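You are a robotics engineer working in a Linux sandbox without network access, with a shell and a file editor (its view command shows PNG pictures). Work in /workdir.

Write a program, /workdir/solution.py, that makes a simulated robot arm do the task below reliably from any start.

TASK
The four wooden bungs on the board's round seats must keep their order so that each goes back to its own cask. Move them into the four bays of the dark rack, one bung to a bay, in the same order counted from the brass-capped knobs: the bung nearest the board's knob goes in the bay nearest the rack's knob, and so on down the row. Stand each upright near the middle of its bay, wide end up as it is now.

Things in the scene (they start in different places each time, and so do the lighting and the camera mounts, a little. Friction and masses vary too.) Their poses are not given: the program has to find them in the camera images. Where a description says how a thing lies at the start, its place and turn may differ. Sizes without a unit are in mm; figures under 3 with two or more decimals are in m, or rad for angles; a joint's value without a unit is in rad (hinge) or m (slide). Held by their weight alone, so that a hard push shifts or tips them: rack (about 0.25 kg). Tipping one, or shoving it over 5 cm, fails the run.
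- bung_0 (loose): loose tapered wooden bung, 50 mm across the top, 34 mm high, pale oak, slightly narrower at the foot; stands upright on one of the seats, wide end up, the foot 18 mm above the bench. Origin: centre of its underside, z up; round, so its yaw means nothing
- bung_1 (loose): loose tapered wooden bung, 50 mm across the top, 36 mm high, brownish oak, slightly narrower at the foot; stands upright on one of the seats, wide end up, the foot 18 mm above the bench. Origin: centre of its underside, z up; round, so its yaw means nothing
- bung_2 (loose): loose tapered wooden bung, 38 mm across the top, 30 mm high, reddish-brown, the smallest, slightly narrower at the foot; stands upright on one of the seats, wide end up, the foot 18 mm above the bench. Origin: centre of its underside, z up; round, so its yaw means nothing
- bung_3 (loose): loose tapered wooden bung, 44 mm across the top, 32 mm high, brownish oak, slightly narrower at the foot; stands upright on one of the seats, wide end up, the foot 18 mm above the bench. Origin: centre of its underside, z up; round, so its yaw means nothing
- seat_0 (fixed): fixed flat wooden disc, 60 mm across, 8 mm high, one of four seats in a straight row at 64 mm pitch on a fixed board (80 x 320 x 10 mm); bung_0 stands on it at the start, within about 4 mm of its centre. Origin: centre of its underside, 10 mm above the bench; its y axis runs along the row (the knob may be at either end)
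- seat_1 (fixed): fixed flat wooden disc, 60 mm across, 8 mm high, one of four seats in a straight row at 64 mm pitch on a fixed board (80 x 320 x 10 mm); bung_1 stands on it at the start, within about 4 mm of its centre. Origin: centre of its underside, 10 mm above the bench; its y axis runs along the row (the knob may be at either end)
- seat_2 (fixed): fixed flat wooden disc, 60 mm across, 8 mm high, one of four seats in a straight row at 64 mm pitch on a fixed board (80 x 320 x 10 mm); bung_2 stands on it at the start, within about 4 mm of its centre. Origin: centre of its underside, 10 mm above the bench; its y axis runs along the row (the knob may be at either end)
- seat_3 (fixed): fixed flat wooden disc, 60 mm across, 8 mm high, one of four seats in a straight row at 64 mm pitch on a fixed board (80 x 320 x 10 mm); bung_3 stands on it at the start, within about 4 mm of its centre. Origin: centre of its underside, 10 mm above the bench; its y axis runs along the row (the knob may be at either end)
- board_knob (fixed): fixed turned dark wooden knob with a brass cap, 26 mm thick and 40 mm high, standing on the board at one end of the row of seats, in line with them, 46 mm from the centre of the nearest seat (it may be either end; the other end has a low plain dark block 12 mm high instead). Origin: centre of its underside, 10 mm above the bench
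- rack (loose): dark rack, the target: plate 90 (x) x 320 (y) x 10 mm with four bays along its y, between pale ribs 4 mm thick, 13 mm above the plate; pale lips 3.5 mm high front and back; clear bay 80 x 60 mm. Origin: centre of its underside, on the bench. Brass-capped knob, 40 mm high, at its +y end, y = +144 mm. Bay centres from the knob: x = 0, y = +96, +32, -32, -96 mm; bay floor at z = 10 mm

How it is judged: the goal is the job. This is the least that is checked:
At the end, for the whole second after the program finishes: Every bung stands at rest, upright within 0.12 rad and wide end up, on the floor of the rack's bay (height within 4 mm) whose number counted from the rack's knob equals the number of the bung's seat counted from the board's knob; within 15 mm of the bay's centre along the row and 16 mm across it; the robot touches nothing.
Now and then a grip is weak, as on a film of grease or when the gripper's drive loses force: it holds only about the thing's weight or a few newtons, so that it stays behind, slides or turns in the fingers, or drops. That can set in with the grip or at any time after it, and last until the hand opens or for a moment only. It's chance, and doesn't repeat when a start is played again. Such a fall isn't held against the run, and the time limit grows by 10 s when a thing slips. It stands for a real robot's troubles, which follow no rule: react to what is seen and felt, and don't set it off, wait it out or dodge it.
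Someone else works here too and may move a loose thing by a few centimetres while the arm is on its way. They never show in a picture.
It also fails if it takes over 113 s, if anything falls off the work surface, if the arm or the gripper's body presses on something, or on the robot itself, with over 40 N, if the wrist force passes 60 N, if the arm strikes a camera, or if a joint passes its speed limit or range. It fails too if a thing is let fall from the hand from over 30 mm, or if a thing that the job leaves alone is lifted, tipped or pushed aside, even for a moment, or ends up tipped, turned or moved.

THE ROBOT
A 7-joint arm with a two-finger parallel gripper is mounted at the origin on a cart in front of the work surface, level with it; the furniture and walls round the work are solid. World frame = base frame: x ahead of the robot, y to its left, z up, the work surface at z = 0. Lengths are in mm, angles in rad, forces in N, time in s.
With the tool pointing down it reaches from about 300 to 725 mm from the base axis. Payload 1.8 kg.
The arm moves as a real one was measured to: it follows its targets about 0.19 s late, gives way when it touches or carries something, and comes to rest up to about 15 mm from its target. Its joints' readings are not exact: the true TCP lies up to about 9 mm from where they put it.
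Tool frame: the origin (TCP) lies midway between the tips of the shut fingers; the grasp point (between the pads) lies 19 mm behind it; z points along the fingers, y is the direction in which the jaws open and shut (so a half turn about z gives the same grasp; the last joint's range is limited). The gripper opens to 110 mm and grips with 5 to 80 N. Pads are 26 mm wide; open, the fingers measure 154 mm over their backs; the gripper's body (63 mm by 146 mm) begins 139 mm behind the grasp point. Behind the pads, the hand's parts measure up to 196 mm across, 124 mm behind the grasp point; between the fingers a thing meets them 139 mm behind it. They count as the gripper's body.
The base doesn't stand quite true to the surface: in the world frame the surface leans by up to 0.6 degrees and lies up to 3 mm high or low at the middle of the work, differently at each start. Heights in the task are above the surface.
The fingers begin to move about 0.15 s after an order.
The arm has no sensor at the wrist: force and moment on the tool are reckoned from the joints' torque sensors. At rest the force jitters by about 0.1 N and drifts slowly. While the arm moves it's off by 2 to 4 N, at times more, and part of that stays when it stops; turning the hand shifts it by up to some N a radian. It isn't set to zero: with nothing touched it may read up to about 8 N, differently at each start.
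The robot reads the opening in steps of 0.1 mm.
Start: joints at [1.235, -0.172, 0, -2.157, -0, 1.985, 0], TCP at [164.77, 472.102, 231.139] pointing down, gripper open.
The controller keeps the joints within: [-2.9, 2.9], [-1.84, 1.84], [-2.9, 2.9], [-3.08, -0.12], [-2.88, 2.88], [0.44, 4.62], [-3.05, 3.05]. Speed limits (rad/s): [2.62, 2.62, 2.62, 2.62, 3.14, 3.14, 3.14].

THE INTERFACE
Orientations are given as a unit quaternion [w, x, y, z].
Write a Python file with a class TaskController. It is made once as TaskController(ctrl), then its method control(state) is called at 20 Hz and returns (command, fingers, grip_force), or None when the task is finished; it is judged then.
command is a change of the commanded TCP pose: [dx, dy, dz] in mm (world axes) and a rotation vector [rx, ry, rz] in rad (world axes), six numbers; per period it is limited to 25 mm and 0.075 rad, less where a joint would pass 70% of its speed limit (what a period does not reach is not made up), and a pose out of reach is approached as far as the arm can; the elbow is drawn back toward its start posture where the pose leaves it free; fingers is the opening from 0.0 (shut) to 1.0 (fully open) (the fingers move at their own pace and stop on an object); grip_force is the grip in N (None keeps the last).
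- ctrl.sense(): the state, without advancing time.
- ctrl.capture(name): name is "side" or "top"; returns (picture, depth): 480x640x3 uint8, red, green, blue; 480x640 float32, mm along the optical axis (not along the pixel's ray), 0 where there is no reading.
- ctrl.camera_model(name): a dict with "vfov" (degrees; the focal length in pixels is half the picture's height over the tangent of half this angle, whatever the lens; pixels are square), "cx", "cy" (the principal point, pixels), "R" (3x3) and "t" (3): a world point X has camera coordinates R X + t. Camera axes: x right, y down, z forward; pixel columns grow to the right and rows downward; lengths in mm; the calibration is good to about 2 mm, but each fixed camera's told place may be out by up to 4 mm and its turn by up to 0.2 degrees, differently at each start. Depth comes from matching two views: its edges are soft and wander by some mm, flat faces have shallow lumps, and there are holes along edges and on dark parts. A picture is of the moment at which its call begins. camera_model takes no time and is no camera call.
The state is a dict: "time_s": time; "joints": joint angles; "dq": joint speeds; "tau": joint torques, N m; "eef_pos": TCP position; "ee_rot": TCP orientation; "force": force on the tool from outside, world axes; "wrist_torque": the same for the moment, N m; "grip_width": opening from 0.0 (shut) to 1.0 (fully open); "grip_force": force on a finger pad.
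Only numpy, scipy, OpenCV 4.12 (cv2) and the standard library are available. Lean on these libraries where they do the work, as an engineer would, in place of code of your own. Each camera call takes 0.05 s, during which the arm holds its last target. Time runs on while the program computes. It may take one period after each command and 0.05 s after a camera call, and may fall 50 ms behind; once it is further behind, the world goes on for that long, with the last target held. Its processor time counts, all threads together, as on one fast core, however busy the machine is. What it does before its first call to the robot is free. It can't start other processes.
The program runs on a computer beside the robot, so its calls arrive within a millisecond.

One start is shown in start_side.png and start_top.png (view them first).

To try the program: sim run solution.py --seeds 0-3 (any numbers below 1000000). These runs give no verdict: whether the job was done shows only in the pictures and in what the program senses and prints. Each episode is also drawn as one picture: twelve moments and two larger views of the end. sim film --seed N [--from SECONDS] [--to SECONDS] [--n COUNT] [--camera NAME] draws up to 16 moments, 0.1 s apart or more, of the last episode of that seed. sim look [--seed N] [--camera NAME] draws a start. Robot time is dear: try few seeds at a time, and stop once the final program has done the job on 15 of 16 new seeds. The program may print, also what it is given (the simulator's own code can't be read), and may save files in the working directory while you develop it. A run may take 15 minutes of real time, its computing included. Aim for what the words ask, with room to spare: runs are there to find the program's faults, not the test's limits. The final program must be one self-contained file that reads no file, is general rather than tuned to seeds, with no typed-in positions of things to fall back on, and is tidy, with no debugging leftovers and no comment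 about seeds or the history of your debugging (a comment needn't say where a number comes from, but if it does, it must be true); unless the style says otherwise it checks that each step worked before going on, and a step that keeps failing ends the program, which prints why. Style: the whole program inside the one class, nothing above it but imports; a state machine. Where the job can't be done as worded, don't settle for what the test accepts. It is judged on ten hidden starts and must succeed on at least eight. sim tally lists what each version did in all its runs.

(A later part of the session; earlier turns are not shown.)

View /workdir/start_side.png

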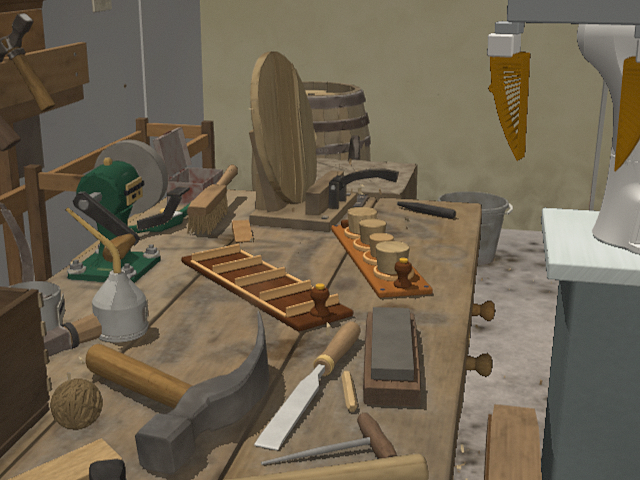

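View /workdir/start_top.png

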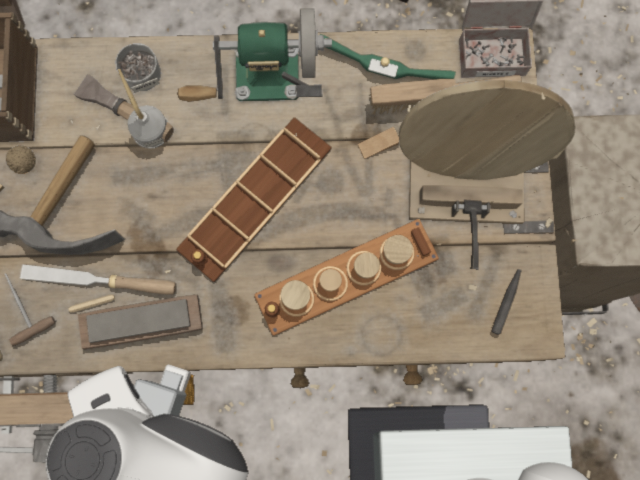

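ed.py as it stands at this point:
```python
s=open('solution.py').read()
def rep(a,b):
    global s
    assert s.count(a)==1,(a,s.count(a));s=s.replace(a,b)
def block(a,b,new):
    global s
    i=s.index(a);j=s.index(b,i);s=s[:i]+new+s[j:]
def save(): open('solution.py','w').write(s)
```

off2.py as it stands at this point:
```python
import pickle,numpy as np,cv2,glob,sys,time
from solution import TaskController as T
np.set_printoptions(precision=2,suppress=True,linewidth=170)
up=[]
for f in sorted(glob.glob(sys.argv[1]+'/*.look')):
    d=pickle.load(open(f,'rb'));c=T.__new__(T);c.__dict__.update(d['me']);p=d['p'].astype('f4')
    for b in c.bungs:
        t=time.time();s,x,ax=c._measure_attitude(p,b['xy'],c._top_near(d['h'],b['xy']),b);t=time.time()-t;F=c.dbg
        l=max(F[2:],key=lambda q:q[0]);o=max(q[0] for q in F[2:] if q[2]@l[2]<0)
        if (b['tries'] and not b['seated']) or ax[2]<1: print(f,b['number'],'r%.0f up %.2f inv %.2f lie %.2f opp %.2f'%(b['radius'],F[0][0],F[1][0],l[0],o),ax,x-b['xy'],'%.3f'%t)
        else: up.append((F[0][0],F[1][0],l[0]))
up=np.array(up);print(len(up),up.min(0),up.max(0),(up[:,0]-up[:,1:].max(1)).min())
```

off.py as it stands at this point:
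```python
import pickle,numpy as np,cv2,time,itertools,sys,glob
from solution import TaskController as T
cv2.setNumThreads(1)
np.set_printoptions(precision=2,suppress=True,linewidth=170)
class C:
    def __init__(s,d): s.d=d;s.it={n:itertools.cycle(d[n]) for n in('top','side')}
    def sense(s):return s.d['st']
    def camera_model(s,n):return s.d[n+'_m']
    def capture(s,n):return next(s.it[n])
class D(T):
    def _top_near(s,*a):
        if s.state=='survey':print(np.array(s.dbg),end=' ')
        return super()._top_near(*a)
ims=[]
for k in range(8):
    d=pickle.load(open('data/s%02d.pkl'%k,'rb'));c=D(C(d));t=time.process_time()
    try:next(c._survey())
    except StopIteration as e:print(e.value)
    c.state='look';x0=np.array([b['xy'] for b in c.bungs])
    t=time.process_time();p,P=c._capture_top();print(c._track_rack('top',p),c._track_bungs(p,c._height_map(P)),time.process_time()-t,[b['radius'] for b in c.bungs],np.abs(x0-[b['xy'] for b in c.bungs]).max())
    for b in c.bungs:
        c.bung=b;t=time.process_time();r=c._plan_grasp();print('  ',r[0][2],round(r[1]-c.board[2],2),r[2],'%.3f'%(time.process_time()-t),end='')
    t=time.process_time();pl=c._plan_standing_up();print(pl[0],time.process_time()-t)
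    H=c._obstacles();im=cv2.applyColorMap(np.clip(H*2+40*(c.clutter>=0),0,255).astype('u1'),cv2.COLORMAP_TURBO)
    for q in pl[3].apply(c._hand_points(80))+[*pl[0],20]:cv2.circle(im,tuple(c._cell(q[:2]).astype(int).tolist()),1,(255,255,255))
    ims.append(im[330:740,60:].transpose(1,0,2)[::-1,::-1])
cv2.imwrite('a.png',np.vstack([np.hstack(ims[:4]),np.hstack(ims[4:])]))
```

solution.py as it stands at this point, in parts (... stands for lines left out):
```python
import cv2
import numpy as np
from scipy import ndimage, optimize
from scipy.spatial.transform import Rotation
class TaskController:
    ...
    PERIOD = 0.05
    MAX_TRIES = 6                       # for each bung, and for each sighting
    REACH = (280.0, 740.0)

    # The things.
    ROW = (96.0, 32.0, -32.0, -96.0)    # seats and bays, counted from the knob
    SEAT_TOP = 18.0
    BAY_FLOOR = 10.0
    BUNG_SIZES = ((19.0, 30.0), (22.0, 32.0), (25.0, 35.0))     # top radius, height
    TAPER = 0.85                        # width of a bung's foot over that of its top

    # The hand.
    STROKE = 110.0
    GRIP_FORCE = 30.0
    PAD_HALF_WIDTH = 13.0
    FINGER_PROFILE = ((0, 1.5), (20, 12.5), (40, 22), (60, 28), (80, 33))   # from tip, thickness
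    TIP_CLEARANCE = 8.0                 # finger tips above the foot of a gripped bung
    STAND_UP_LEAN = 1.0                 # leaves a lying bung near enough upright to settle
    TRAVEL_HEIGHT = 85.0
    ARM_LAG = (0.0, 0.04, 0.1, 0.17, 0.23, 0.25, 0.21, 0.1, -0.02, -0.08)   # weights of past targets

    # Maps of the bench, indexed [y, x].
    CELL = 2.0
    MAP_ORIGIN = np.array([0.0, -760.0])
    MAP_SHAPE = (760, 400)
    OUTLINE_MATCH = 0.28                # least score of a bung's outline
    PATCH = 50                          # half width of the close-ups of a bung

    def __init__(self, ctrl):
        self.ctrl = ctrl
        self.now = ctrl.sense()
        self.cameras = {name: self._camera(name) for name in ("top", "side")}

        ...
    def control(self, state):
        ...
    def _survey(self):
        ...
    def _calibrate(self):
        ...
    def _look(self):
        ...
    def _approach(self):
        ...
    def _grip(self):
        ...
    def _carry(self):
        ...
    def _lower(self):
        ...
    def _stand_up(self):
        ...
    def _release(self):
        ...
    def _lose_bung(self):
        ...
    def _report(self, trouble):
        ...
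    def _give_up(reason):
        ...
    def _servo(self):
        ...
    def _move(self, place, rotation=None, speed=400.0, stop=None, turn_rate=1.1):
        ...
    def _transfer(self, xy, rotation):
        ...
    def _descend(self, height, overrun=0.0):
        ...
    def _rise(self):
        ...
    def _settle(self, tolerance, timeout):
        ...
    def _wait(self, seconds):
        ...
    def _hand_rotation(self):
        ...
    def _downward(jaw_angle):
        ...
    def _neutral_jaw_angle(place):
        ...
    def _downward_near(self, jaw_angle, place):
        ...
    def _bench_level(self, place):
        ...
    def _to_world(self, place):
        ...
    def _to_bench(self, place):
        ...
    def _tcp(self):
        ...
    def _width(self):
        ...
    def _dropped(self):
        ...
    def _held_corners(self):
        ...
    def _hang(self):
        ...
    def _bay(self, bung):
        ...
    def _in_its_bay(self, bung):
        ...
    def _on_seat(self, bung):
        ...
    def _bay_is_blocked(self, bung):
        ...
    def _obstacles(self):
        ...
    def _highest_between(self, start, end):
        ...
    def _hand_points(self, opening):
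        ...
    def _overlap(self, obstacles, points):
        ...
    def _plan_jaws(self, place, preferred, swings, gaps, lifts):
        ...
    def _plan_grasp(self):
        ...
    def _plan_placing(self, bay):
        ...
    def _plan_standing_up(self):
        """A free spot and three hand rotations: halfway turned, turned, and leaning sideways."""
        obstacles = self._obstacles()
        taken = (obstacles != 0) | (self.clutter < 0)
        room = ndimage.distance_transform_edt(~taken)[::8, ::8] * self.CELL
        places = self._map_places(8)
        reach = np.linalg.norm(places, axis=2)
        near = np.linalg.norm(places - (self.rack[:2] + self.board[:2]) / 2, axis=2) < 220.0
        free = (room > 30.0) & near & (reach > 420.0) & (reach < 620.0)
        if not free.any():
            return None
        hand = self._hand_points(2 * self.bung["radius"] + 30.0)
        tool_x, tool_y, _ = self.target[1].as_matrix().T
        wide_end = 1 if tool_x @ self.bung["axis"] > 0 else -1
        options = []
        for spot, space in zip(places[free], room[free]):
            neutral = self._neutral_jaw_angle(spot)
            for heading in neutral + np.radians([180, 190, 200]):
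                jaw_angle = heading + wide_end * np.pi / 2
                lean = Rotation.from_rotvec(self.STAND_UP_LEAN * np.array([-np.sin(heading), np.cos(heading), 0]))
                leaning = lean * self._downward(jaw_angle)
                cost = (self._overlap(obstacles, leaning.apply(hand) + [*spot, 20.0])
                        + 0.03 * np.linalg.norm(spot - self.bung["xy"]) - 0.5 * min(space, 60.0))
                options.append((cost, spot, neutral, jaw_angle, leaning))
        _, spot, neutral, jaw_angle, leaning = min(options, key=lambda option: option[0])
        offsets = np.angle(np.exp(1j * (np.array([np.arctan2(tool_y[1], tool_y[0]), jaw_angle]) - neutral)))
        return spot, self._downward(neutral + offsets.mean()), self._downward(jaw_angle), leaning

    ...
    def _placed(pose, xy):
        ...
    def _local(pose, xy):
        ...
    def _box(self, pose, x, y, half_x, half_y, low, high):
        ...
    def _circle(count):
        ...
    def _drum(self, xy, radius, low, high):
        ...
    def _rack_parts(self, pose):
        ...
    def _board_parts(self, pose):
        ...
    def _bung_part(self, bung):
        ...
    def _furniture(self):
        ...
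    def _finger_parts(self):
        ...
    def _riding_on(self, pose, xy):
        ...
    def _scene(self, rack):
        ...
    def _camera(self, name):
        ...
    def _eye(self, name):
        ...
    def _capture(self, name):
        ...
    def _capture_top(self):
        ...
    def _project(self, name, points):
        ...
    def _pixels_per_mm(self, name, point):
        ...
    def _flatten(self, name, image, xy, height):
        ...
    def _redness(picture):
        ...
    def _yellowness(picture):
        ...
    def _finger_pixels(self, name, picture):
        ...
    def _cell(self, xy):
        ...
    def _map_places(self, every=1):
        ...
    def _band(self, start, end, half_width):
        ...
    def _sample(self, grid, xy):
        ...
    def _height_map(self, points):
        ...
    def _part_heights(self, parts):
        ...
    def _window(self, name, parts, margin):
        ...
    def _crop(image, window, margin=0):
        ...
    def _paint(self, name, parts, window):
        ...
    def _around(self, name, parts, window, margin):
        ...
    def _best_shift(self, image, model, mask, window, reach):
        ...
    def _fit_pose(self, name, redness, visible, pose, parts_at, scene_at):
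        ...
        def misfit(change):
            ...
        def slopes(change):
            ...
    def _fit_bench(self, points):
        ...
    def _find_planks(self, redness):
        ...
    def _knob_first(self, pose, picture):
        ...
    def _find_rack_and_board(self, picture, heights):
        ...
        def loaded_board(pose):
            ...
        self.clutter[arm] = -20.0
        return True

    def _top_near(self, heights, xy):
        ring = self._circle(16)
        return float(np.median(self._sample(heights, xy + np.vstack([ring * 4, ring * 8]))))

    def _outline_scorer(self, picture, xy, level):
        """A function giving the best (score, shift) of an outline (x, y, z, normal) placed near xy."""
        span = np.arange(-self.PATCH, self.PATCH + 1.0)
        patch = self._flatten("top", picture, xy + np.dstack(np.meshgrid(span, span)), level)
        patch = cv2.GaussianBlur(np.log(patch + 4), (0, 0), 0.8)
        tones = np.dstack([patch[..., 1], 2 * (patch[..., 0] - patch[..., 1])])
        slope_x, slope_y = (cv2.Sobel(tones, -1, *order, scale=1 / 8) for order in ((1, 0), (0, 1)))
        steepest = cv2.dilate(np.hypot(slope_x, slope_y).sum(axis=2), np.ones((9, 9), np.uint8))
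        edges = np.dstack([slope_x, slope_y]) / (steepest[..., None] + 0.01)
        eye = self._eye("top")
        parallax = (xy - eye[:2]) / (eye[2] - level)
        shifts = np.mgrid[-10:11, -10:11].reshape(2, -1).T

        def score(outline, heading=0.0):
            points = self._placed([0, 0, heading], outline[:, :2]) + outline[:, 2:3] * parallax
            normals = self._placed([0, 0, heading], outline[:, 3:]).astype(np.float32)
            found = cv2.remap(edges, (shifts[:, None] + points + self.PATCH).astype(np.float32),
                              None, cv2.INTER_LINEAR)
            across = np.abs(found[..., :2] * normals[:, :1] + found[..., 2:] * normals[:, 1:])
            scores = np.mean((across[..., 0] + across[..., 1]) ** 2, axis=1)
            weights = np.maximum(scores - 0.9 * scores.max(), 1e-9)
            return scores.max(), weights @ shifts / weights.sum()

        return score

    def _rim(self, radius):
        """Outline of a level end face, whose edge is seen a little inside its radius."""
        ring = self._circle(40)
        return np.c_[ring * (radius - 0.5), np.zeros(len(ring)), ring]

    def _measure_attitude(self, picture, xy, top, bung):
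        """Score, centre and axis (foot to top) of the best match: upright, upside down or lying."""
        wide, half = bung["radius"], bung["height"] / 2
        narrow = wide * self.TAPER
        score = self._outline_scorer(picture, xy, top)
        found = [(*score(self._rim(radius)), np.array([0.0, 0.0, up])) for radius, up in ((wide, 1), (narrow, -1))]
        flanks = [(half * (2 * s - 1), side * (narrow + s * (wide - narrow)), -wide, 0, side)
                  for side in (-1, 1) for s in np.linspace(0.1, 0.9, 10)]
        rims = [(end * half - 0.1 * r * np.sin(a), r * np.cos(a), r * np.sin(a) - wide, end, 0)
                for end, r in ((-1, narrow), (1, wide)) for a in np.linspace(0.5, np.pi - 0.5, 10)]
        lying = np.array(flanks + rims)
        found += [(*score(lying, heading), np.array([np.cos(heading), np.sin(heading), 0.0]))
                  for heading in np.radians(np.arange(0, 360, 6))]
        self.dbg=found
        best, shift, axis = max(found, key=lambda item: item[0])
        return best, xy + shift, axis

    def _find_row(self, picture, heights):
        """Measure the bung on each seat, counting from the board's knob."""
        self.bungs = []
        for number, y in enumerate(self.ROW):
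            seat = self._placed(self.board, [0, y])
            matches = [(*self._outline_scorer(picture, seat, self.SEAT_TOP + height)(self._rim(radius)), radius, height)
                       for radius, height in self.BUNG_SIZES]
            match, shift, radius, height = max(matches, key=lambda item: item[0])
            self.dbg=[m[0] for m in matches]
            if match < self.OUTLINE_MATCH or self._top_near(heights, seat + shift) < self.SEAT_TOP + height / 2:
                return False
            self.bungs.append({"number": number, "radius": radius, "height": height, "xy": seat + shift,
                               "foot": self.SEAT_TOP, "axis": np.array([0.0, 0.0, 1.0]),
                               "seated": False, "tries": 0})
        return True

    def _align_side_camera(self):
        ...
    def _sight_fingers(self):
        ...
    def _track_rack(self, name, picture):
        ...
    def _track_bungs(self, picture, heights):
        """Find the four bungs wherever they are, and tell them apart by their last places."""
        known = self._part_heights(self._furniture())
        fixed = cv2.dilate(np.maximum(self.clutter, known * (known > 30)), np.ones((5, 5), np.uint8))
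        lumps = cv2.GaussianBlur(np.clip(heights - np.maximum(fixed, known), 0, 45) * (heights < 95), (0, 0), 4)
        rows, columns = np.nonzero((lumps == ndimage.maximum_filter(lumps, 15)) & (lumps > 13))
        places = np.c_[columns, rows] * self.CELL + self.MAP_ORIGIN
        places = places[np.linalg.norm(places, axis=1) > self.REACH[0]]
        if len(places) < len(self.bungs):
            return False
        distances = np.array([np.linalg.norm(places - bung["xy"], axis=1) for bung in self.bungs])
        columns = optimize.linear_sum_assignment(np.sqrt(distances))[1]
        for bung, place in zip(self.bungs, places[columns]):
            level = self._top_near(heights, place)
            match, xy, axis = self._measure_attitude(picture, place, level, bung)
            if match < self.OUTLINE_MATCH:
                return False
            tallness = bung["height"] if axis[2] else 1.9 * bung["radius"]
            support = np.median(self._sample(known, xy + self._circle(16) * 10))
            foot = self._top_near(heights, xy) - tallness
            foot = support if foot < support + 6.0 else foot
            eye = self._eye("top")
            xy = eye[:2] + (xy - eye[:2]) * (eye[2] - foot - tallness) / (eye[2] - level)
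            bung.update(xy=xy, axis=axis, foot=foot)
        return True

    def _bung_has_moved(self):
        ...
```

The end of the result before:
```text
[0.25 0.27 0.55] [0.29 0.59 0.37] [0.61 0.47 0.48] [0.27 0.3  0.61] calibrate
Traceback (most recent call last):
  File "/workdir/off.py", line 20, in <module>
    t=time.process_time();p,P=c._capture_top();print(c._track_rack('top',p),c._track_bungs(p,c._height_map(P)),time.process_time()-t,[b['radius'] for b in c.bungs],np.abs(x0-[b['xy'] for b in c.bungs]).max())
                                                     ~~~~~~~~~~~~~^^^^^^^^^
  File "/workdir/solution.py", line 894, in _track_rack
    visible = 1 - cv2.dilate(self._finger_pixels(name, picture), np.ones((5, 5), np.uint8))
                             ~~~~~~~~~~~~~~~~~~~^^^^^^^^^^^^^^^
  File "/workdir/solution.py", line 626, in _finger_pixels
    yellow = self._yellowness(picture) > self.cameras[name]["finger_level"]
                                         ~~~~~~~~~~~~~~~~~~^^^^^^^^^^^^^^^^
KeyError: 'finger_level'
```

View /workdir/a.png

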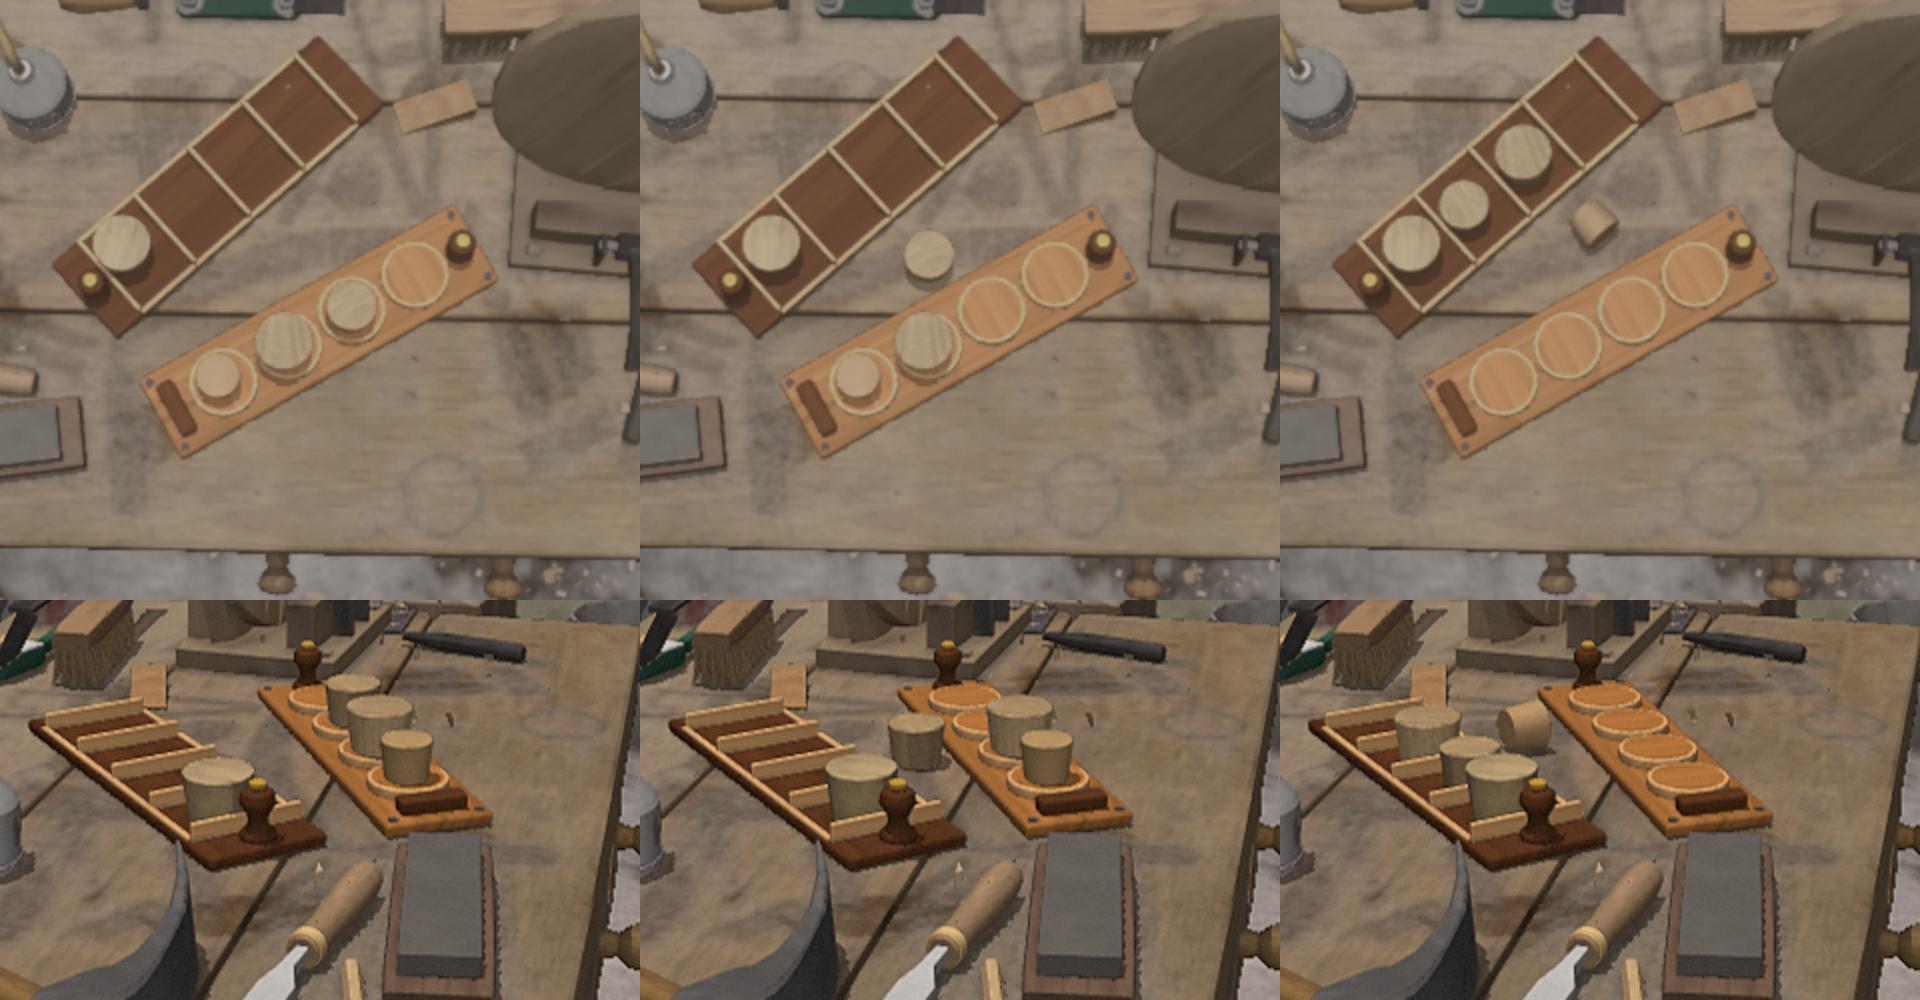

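```bash
cd /workdir; wc solution.py; grep -c "def " solution.py; grep "def " solution.py | sort | uniq -d; sed -i "s/    c.state='look';/    c.cameras['top']['finger_level']=.19;c.state='look';/" off.py; OMP_NUM_THREADS=1 python3 off.py
```

View /workdir/a.png

```text
  951  5147 47998 solution.py
97
[0.25 0.27 0.55] [0.29 0.59 0.37] [0.61 0.47 0.48] [0.27 0.3  0.61] calibrate
True True 0.293080734 [25.0, 22.0, 19.0, 25.0] 0.32874470590491
   26.0 0.0 80.0 0.007   26.0 0.0 74.0 0.006   26.0 0.0 68.0 0.006   26.0 0.0 80.0 0.006[352. 232.] 0.020390654000000064
[0.24 0.26 0.5 ] [0.66 0.39 0.43] [0.23 0.26 0.61] [0.28 0.6  0.34] calibrate
True True 0.2676286939999999 [25.0, 19.0, 25.0, 22.0] 0.17835601593725414
   26.0 0.0 80.0 0.006   26.0 0.0 68.0 0.006   26.0 0.0 80.0 0.006   26.0 0.0 74.0 0.006[576. 200.] 0.026984469000000066
[0.24 0.25 0.43] [0.68 0.39 0.4 ] [0.29 0.57 0.36] [0.24 0.27 0.55] calibrate
True True 0.27773415599999995 [25.0, 19.0, 22.0, 25.0] 0.17846928685861485
   26.0 0.0 80.0 0.006   26.0 0.0 68.0 0.006   26.0 0.0 74.0 0.006   26.0 0.0 80.0 0.006[320. 392.] 0.01333471899999994
[0.23 0.26 0.51] [0.25 0.29 0.57] [0.29 0.47 0.45] [0.46 0.38 0.46] calibrate
True True 0.27123873200000004 [25.0, 25.0, 22.0, 25.0] 0.3524642307801287
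   26.0 0.0 80.0 0.006   26.0 0.0 80.0 0.006   26.0 0.0 74.0 0.006   26.0 0.0 80.0 0.006[304. 408.] 0.012432320999999913
[0.24 0.27 0.52] [0.25 0.27 0.49] [0.64 0.36 0.49] [0.29 0.49 0.35] calibrate
True True 0.2834361919999999 [25.0, 25.0, 19.0, 22.0] 0.16019323015922282
   26.0 0.0 80.0 0.007   26.0 0.0 80.0 0.006   26.0 0.0 68.0 0.006   26.0 0.0 74.0 0.006[512. 184.] 0.023712122000000058
[0.45 0.43 0.34] [0.29 0.53 0.33] [0.27 0.3  0.62] [0.26 0.29 0.63] calibrate
True True 0.3219067920000005 [19.0, 22.0, 25.0, 25.0] 0.09913975191705049
   26.0 0.0 68.0 0.007   26.0 0.0 74.0 0.006   26.0 0.0 80.0 0.006   26.0 0.0 80.0 0.006[432. 392.] 0.02202159299999984
[0.27 0.28 0.58] [0.3  0.36 0.39] [0.24 0.27 0.52] [0.42 0.37 0.37] calibrate
True True 0.2821652029999999 [25.0, 25.0, 25.0, 19.0] 2.68228767788014
   26.0 0.0 80.0 0.007   26.0 0.0 80.0 0.006   26.0 0.0 80.0 0.006   26.0 0.0 68.0 0.006[352. 232.] 0.022389012999999736
[0.28 0.3  0.54] [0.26 0.3  0.63] [0.28 0.56 0.34] [0.5  0.38 0.35] calibrate
True True 0.307929433 [25.0, 25.0, 22.0, 19.0] 0.34924810706564813
   26.0 0.0 80.0 0.007   26.0 0.0 80.0 0.006   26.0 0.0 74.0 0.006   26.0 0.0 68.0 0.006[400. 136.] 0.01771425599999965
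```

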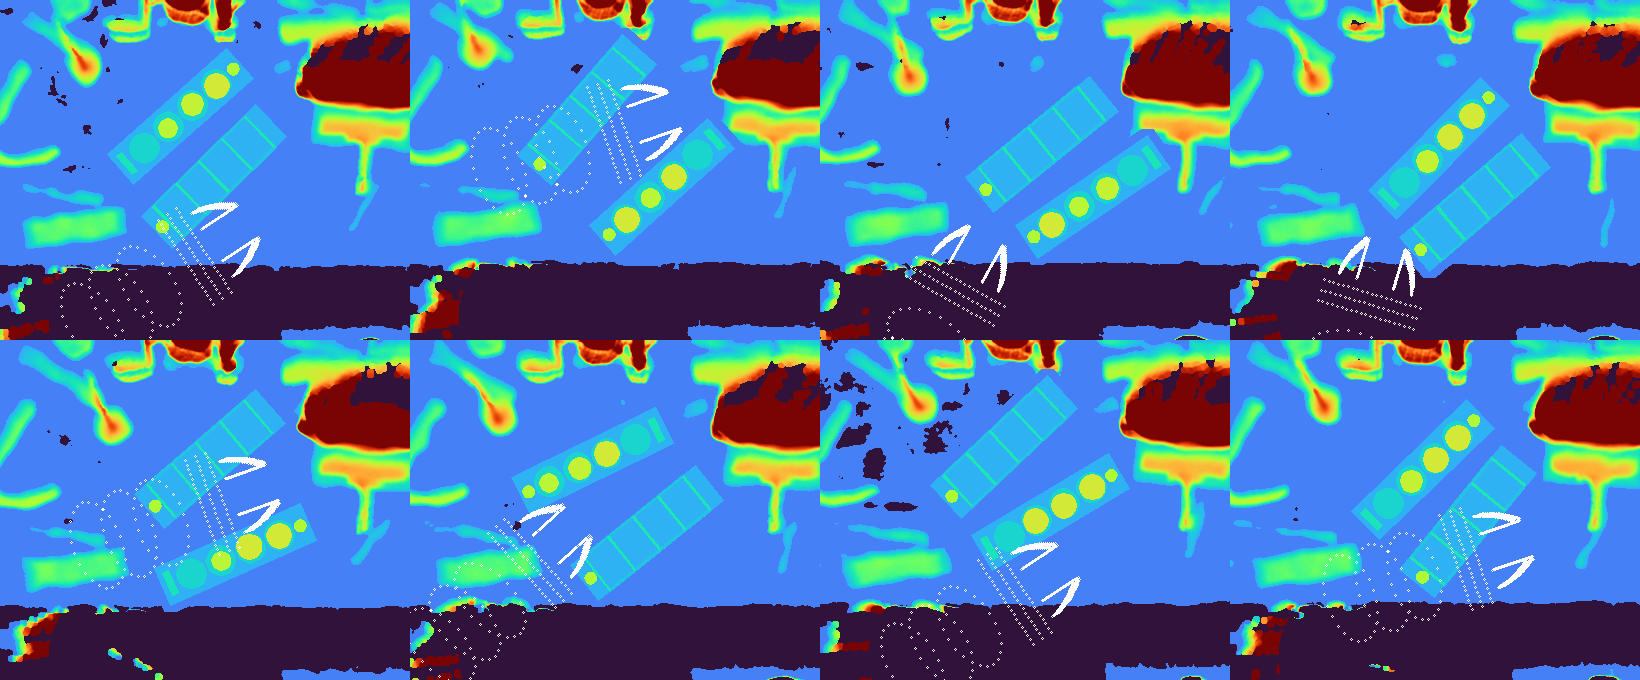

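```bash
cd /workdir; python3 - <<'E'
from ed import *
rep("    BUNG_SIZES = ((19.0, 30.0), (22.0, 32.0), (25.0, 35.0))     # top radius, height\n","    BUNG_RADII = (19.0, 22.0, 25.0)\n    BUNG_HEIGHTS = (30.0, 32.0, 35.0)\n")
rep("    OUTLINE_MATCH = 0.28                # least score of a bung's outline\n","")
block("    def _outline_scorer","        tones =",'''    def _close_up(self, picture, xy, level):
        """Logarithm of the top picture on a level plane, 1 mm to the pixel, xy in the middle."""
        span = np.arange(-self.PATCH, self.PATCH + 1.0)
        patch = self._flatten("top", picture, xy + np.dstack(np.meshgrid(span, span)), level)
        return cv2.GaussianBlur(np.log(patch + 4), (0, 0), 0.8)

    def _read_close_up(self, patch, offsets):
        return cv2.remap(patch, (offsets + self.PATCH).astype(np.float32), None, cv2.INTER_LINEAR)

    def _measure_top_face(self, picture, xy, level):
        """Score, centre and radius of the pale round face near xy."""
        paleness = self._close_up(picture, xy, level) @ np.float32([-1.5, 2.0, 0.0])
        ring = self._circle(48)
        circles = np.mgrid[-10:11, -10:11, 14:28].reshape(3, -1).T
        inner, outer = (self._read_close_up(paleness, circles[:, None, :2] + (circles[:, None, 2:] + step) * ring)
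                        for step in (-1.5, 1.5))
        scores = np.tanh((inner - outer) / 0.1).mean(axis=1)
        x, y, radius = self._peak(scores, circles)
        return scores.max(), xy + [x, y], radius + 0.6      # the bright face ends just inside the rim

    @staticmethod
    def _peak(scores, candidates):
        weights = np.maximum(scores - 0.9 * scores.max(), 1e-9)
        return weights @ candidates / weights.sum()

    def _outline_scorer(self, picture, xy, level):
        """A function giving the best (score, shift) of an outline (x, y, z, normal) placed near xy."""
        patch = self._close_up(picture, xy, level)
''')
rep('''cv2.remap(edges, (shifts[:, None] + points + self.PATCH).astype(np.float32),
                              None, cv2.INTER_LINEAR)''','''self._read_close_up(edges, shifts[:, None] + points)''')
rep('''            weights = np.maximum(scores - 0.9 * scores.max(), 1e-9)
            return scores.max(), weights @ shifts / weights.sum()
''','''            return scores.max(), self._peak(scores, shifts)
''')
block("    def _rim","    def _measure_attitude","")
rep('''        found = [(*score(self._rim(radius)), np.array([0.0, 0.0, up])) for radius, up in ((wide, 1), (narrow, -1))]
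''','''        ring = self._circle(40)
        found = [(*score(np.c_[ring * (radius - 0.5), np.zeros(len(ring)), ring]), np.array([0.0, 0.0, up]))
                 for radius, up in ((wide, 1), (narrow, -1))]
        face_match, centre, radius = self._measure_top_face(picture, xy, top)
        if face_match > 0.6 and abs(radius - wide) < 1.0:
            found[0] = (found[0][0] + 0.15, centre - xy, found[0][2])
''')
block("            seat = self._placed(self.board, [0, y])\n            matches","            self.bungs.append",'''            level = self.SEAT_TOP + np.mean(self.BUNG_HEIGHTS)
            match, xy, radius = self._measure_top_face(picture, self._placed(self.board, [0, y]), level)
            height = np.interp(radius, self.BUNG_RADII, self.BUNG_HEIGHTS)
            if match < 0.5 or self._top_near(heights, xy) < self.SEAT_TOP + height / 2:
                return False
''')
rep('"xy": seat + shift,','"xy": xy,')
rep("match < self.OUTLINE_MATCH","match < 0.27")
block("        taken = (obstacles","        places = self._map_places(8)",'''        room, inland = (ndimage.distance_transform_edt(~mask)[::8, ::8] * self.CELL
                        for mask in (obstacles > 0, self.clutter < -15.0))
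''')
rep("free = (room > 30.0) & near & (reach > 420.0) & (reach < 620.0)","free = (room > 28.0) & (inland > 60.0) & near & (reach > 420.0) & (reach < 660.0)")
rep("for spot, space in zip(places[free], room[free]):","safety = 0.6 * np.minimum(room, 55.0) + 0.15 * np.minimum(inland, 150.0)\n        for spot, merit in zip(places[free], safety[free]):")
rep("- 0.5 * min(space, 60.0))","- merit)")
save()
E
python3 - <<'E'
s=open('/workdir/off.py').read()
s=s.replace("        if s.state=='survey':print(np.array(s.dbg),end=' ')\n","        if hasattr(s,'dbg'):s.m=getattr(s,'m',set())|{round(float(s.dbg[0][0]-max(q[0] for q in s.dbg[1:])),2)}\n").replace("[b['radius'] for b in c.bungs]","np.array([b['radius'] for b in c.bungs]),c.m")
open('/workdir/off.py','w').write(s)
E
OMP_NUM_THREADS=1 python3 off.py; python3 off2.py looks
```

View /workdir/a.png

```text
calibrate
True True 0.3421745970000001 [25.19 21.86 18.77 24.79] {0.38, 0.37, 0.39} 0.805154886305786
   26.0 0.0 80.377384470353 0.007   26.0 0.0 73.72483276937288 0.007   26.0 0.0 67.54439583947939 0.006   26.0 0.0 79.58501631310293 0.006[416. 168.] 0.030285786000000092
calibrate
True True 0.31342871800000016 [25.14 18.86 25.1  22.05] {0.36, 0.41, 0.43, 0.46} 0.49837951877583464
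   26.0 0.0 80.27833466264033 0.007   26.0 0.0 67.72767879624166 0.006   26.0 0.0 80.19061820640233 0.006   26.0 0.0 74.10232563157336 0.006[560. 216.] 0.041548968000000075
calibrate
True True 0.3236280009999999 [26.09 18.92 21.96 25.13] {0.35, 0.41, 0.37, 0.46} 0.47811245471001484
   26.0 0.0 82.1789913919836 0.007   26.0 0.0 67.84012208990002 0.007   26.0 0.0 73.91389331710761 0.007   26.0 0.0 80.2565320484832 0.006[336. 392.] 0.02328404300000031
calibrate
True True 0.30213454800000017 [25.06 24.8  21.36 18.42] {0.32, 0.35, 0.42, 0.33} 0.7013055263720389
   26.0 0.0 80.11448924211214 0.007   26.0 0.0 79.59328701688946 0.006   26.0 0.0 72.72815691629742 0.006   26.0 0.0 66.84900029243329 0.006[496. 424.] 0.02265757199999996
calibrate
True True 0.295189723 [25.2  24.68 18.75 21.91] {0.32, 0.47, 0.33} 0.36181819993191766
   26.0 0.0 80.40556266488124 0.006   26.0 0.0 79.36343891285058 0.006   26.0 0.0 67.49010148416062 0.006   26.0 0.0 73.814207009781 0.006[496. 216.] 0.03287339499999975
calibrate
True True 0.33726044099999974 [18.23 21.91 24.96 25.04] {0.26, 0.33, 0.42} 0.7998721616046396
   26.0 0.0 66.4623749990393 0.007   26.0 0.0 73.81512853371326 0.006   26.0 0.0 79.92682975376044 0.006   26.0 0.0 80.08795858336967 0.006[432. 392.] 0.02937289700000001
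calibrate
True True 0.3135963689999999 [25.13 21.14 24.91 18.26] {0.39, 0.38, 0.33, 0.27} 0.5199647364082125
   26.0 0.0 80.25861775525905 0.007   26.0 0.0 72.27793487573066 0.007   26.0 0.0 79.81133690914477 0.006   26.0 0.0 66.52430583740782 0.007[416. 136.] 0.032485665000000274
calibrate
True True 0.3392985880000001 [25.13 24.98 21.86 18.91] {0.35, 0.37, 0.42, 0.33} 0.7931377255546295
   26.0 0.0 80.25417681617799 0.007   26.0 0.0 79.9630311978977 0.007   26.0 0.0 73.71843168485304 0.006   26.0 0.0 67.81771416880363 0.006[432. 104.] 0.02636239000000007
looks/303397225_10.look 2 r25 up 0.12 inv 0.12 lie 0.19 opp 0.18 [-0.41  0.91  0.  ] [10. -9.] 0.043
looks/303397225_11.look 2 r25 up 0.13 inv 0.16 lie 0.24 opp 0.21 [0.21 0.98 0.  ] [-8. 10.] 0.042
looks/303397225_2.look 0 r18 up 0.68 inv 0.23 lie 0.26 opp 0.25 [0. 0. 1.] [-0.05 -0.03] 0.041
looks/303397225_4.look 1 r22 up 0.73 inv 0.29 lie 0.38 opp 0.36 [0. 0. 1.] [-0.    0.01] 0.042
looks/303397225_6.look 2 r25 up 0.28 inv 0.25 lie 0.42 opp 0.29 [0.74 0.67 0.  ] [3.55 0.71] 0.041
looks/303397225_7.look 2 r25 up 0.26 inv 0.26 lie 0.46 opp 0.29 [0.74 0.67 0.  ] [2.   0.01] 0.041
looks/303397225_8.look 2 r25 up 0.25 inv 0.24 lie 0.44 opp 0.27 [0.81 0.59 0.  ] [5.73 0.  ] 0.042
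looks/303397225_9.look 2 r25 up 0.25 inv 0.23 lie 0.42 opp 0.27 [0.81 0.59 0.  ] [5.65 0.54] 0.040
looks/303437242_2.look 0 r25 up 0.67 inv 0.27 lie 0.32 opp 0.27 [0. 0. 1.] [0.01 0.02] 0.045
looks/303437242_4.look 1 r21 up 0.64 inv 0.24 lie 0.26 opp 0.26 [0. 0. 1.] [0.   0.04] 0.042
looks/303437242_7.look 3 r18 up 0.29 inv 0.35 lie 0.43 opp 0.37 [-0.74 -0.67  0.  ] [ 3. -3.] 0.040
looks/303538869_2.look 0 r25 up 0.29 inv 0.35 lie 0.52 opp 0.38 [-0.74  0.67  0.  ] [2. 6.] 0.039
looks/303538869_3.look 0 r25 up 0.35 inv 0.30 lie 0.66 opp 0.45 [-0.81  0.59  0.  ] [0.72 1.71] 0.038
looks/303538869_4.look 0 r25 up 0.37 inv 0.33 lie 0.66 opp 0.43 [-0.87  0.5   0.  ] [1.   1.37] 0.039
looks/303538869_5.look 0 r25 up 0.35 inv 0.34 lie 0.66 opp 0.43 [-0.91  0.41  0.  ] [1.   1.31] 0.040
looks/303538869_6.look 0 r25 up 0.33 inv 0.34 lie 0.66 opp 0.44 [-0.95  0.31  0.  ] [1. 1.] 0.039
looks/303538869_7.look 0 r25 up 0.36 inv 0.35 lie 0.64 opp 0.45 [-0.98  0.21  0.  ] [1.  1.1] 0.041
51 [0.46 0.26 0.28] [0.84 0.3  0.38] 0.11939174
```

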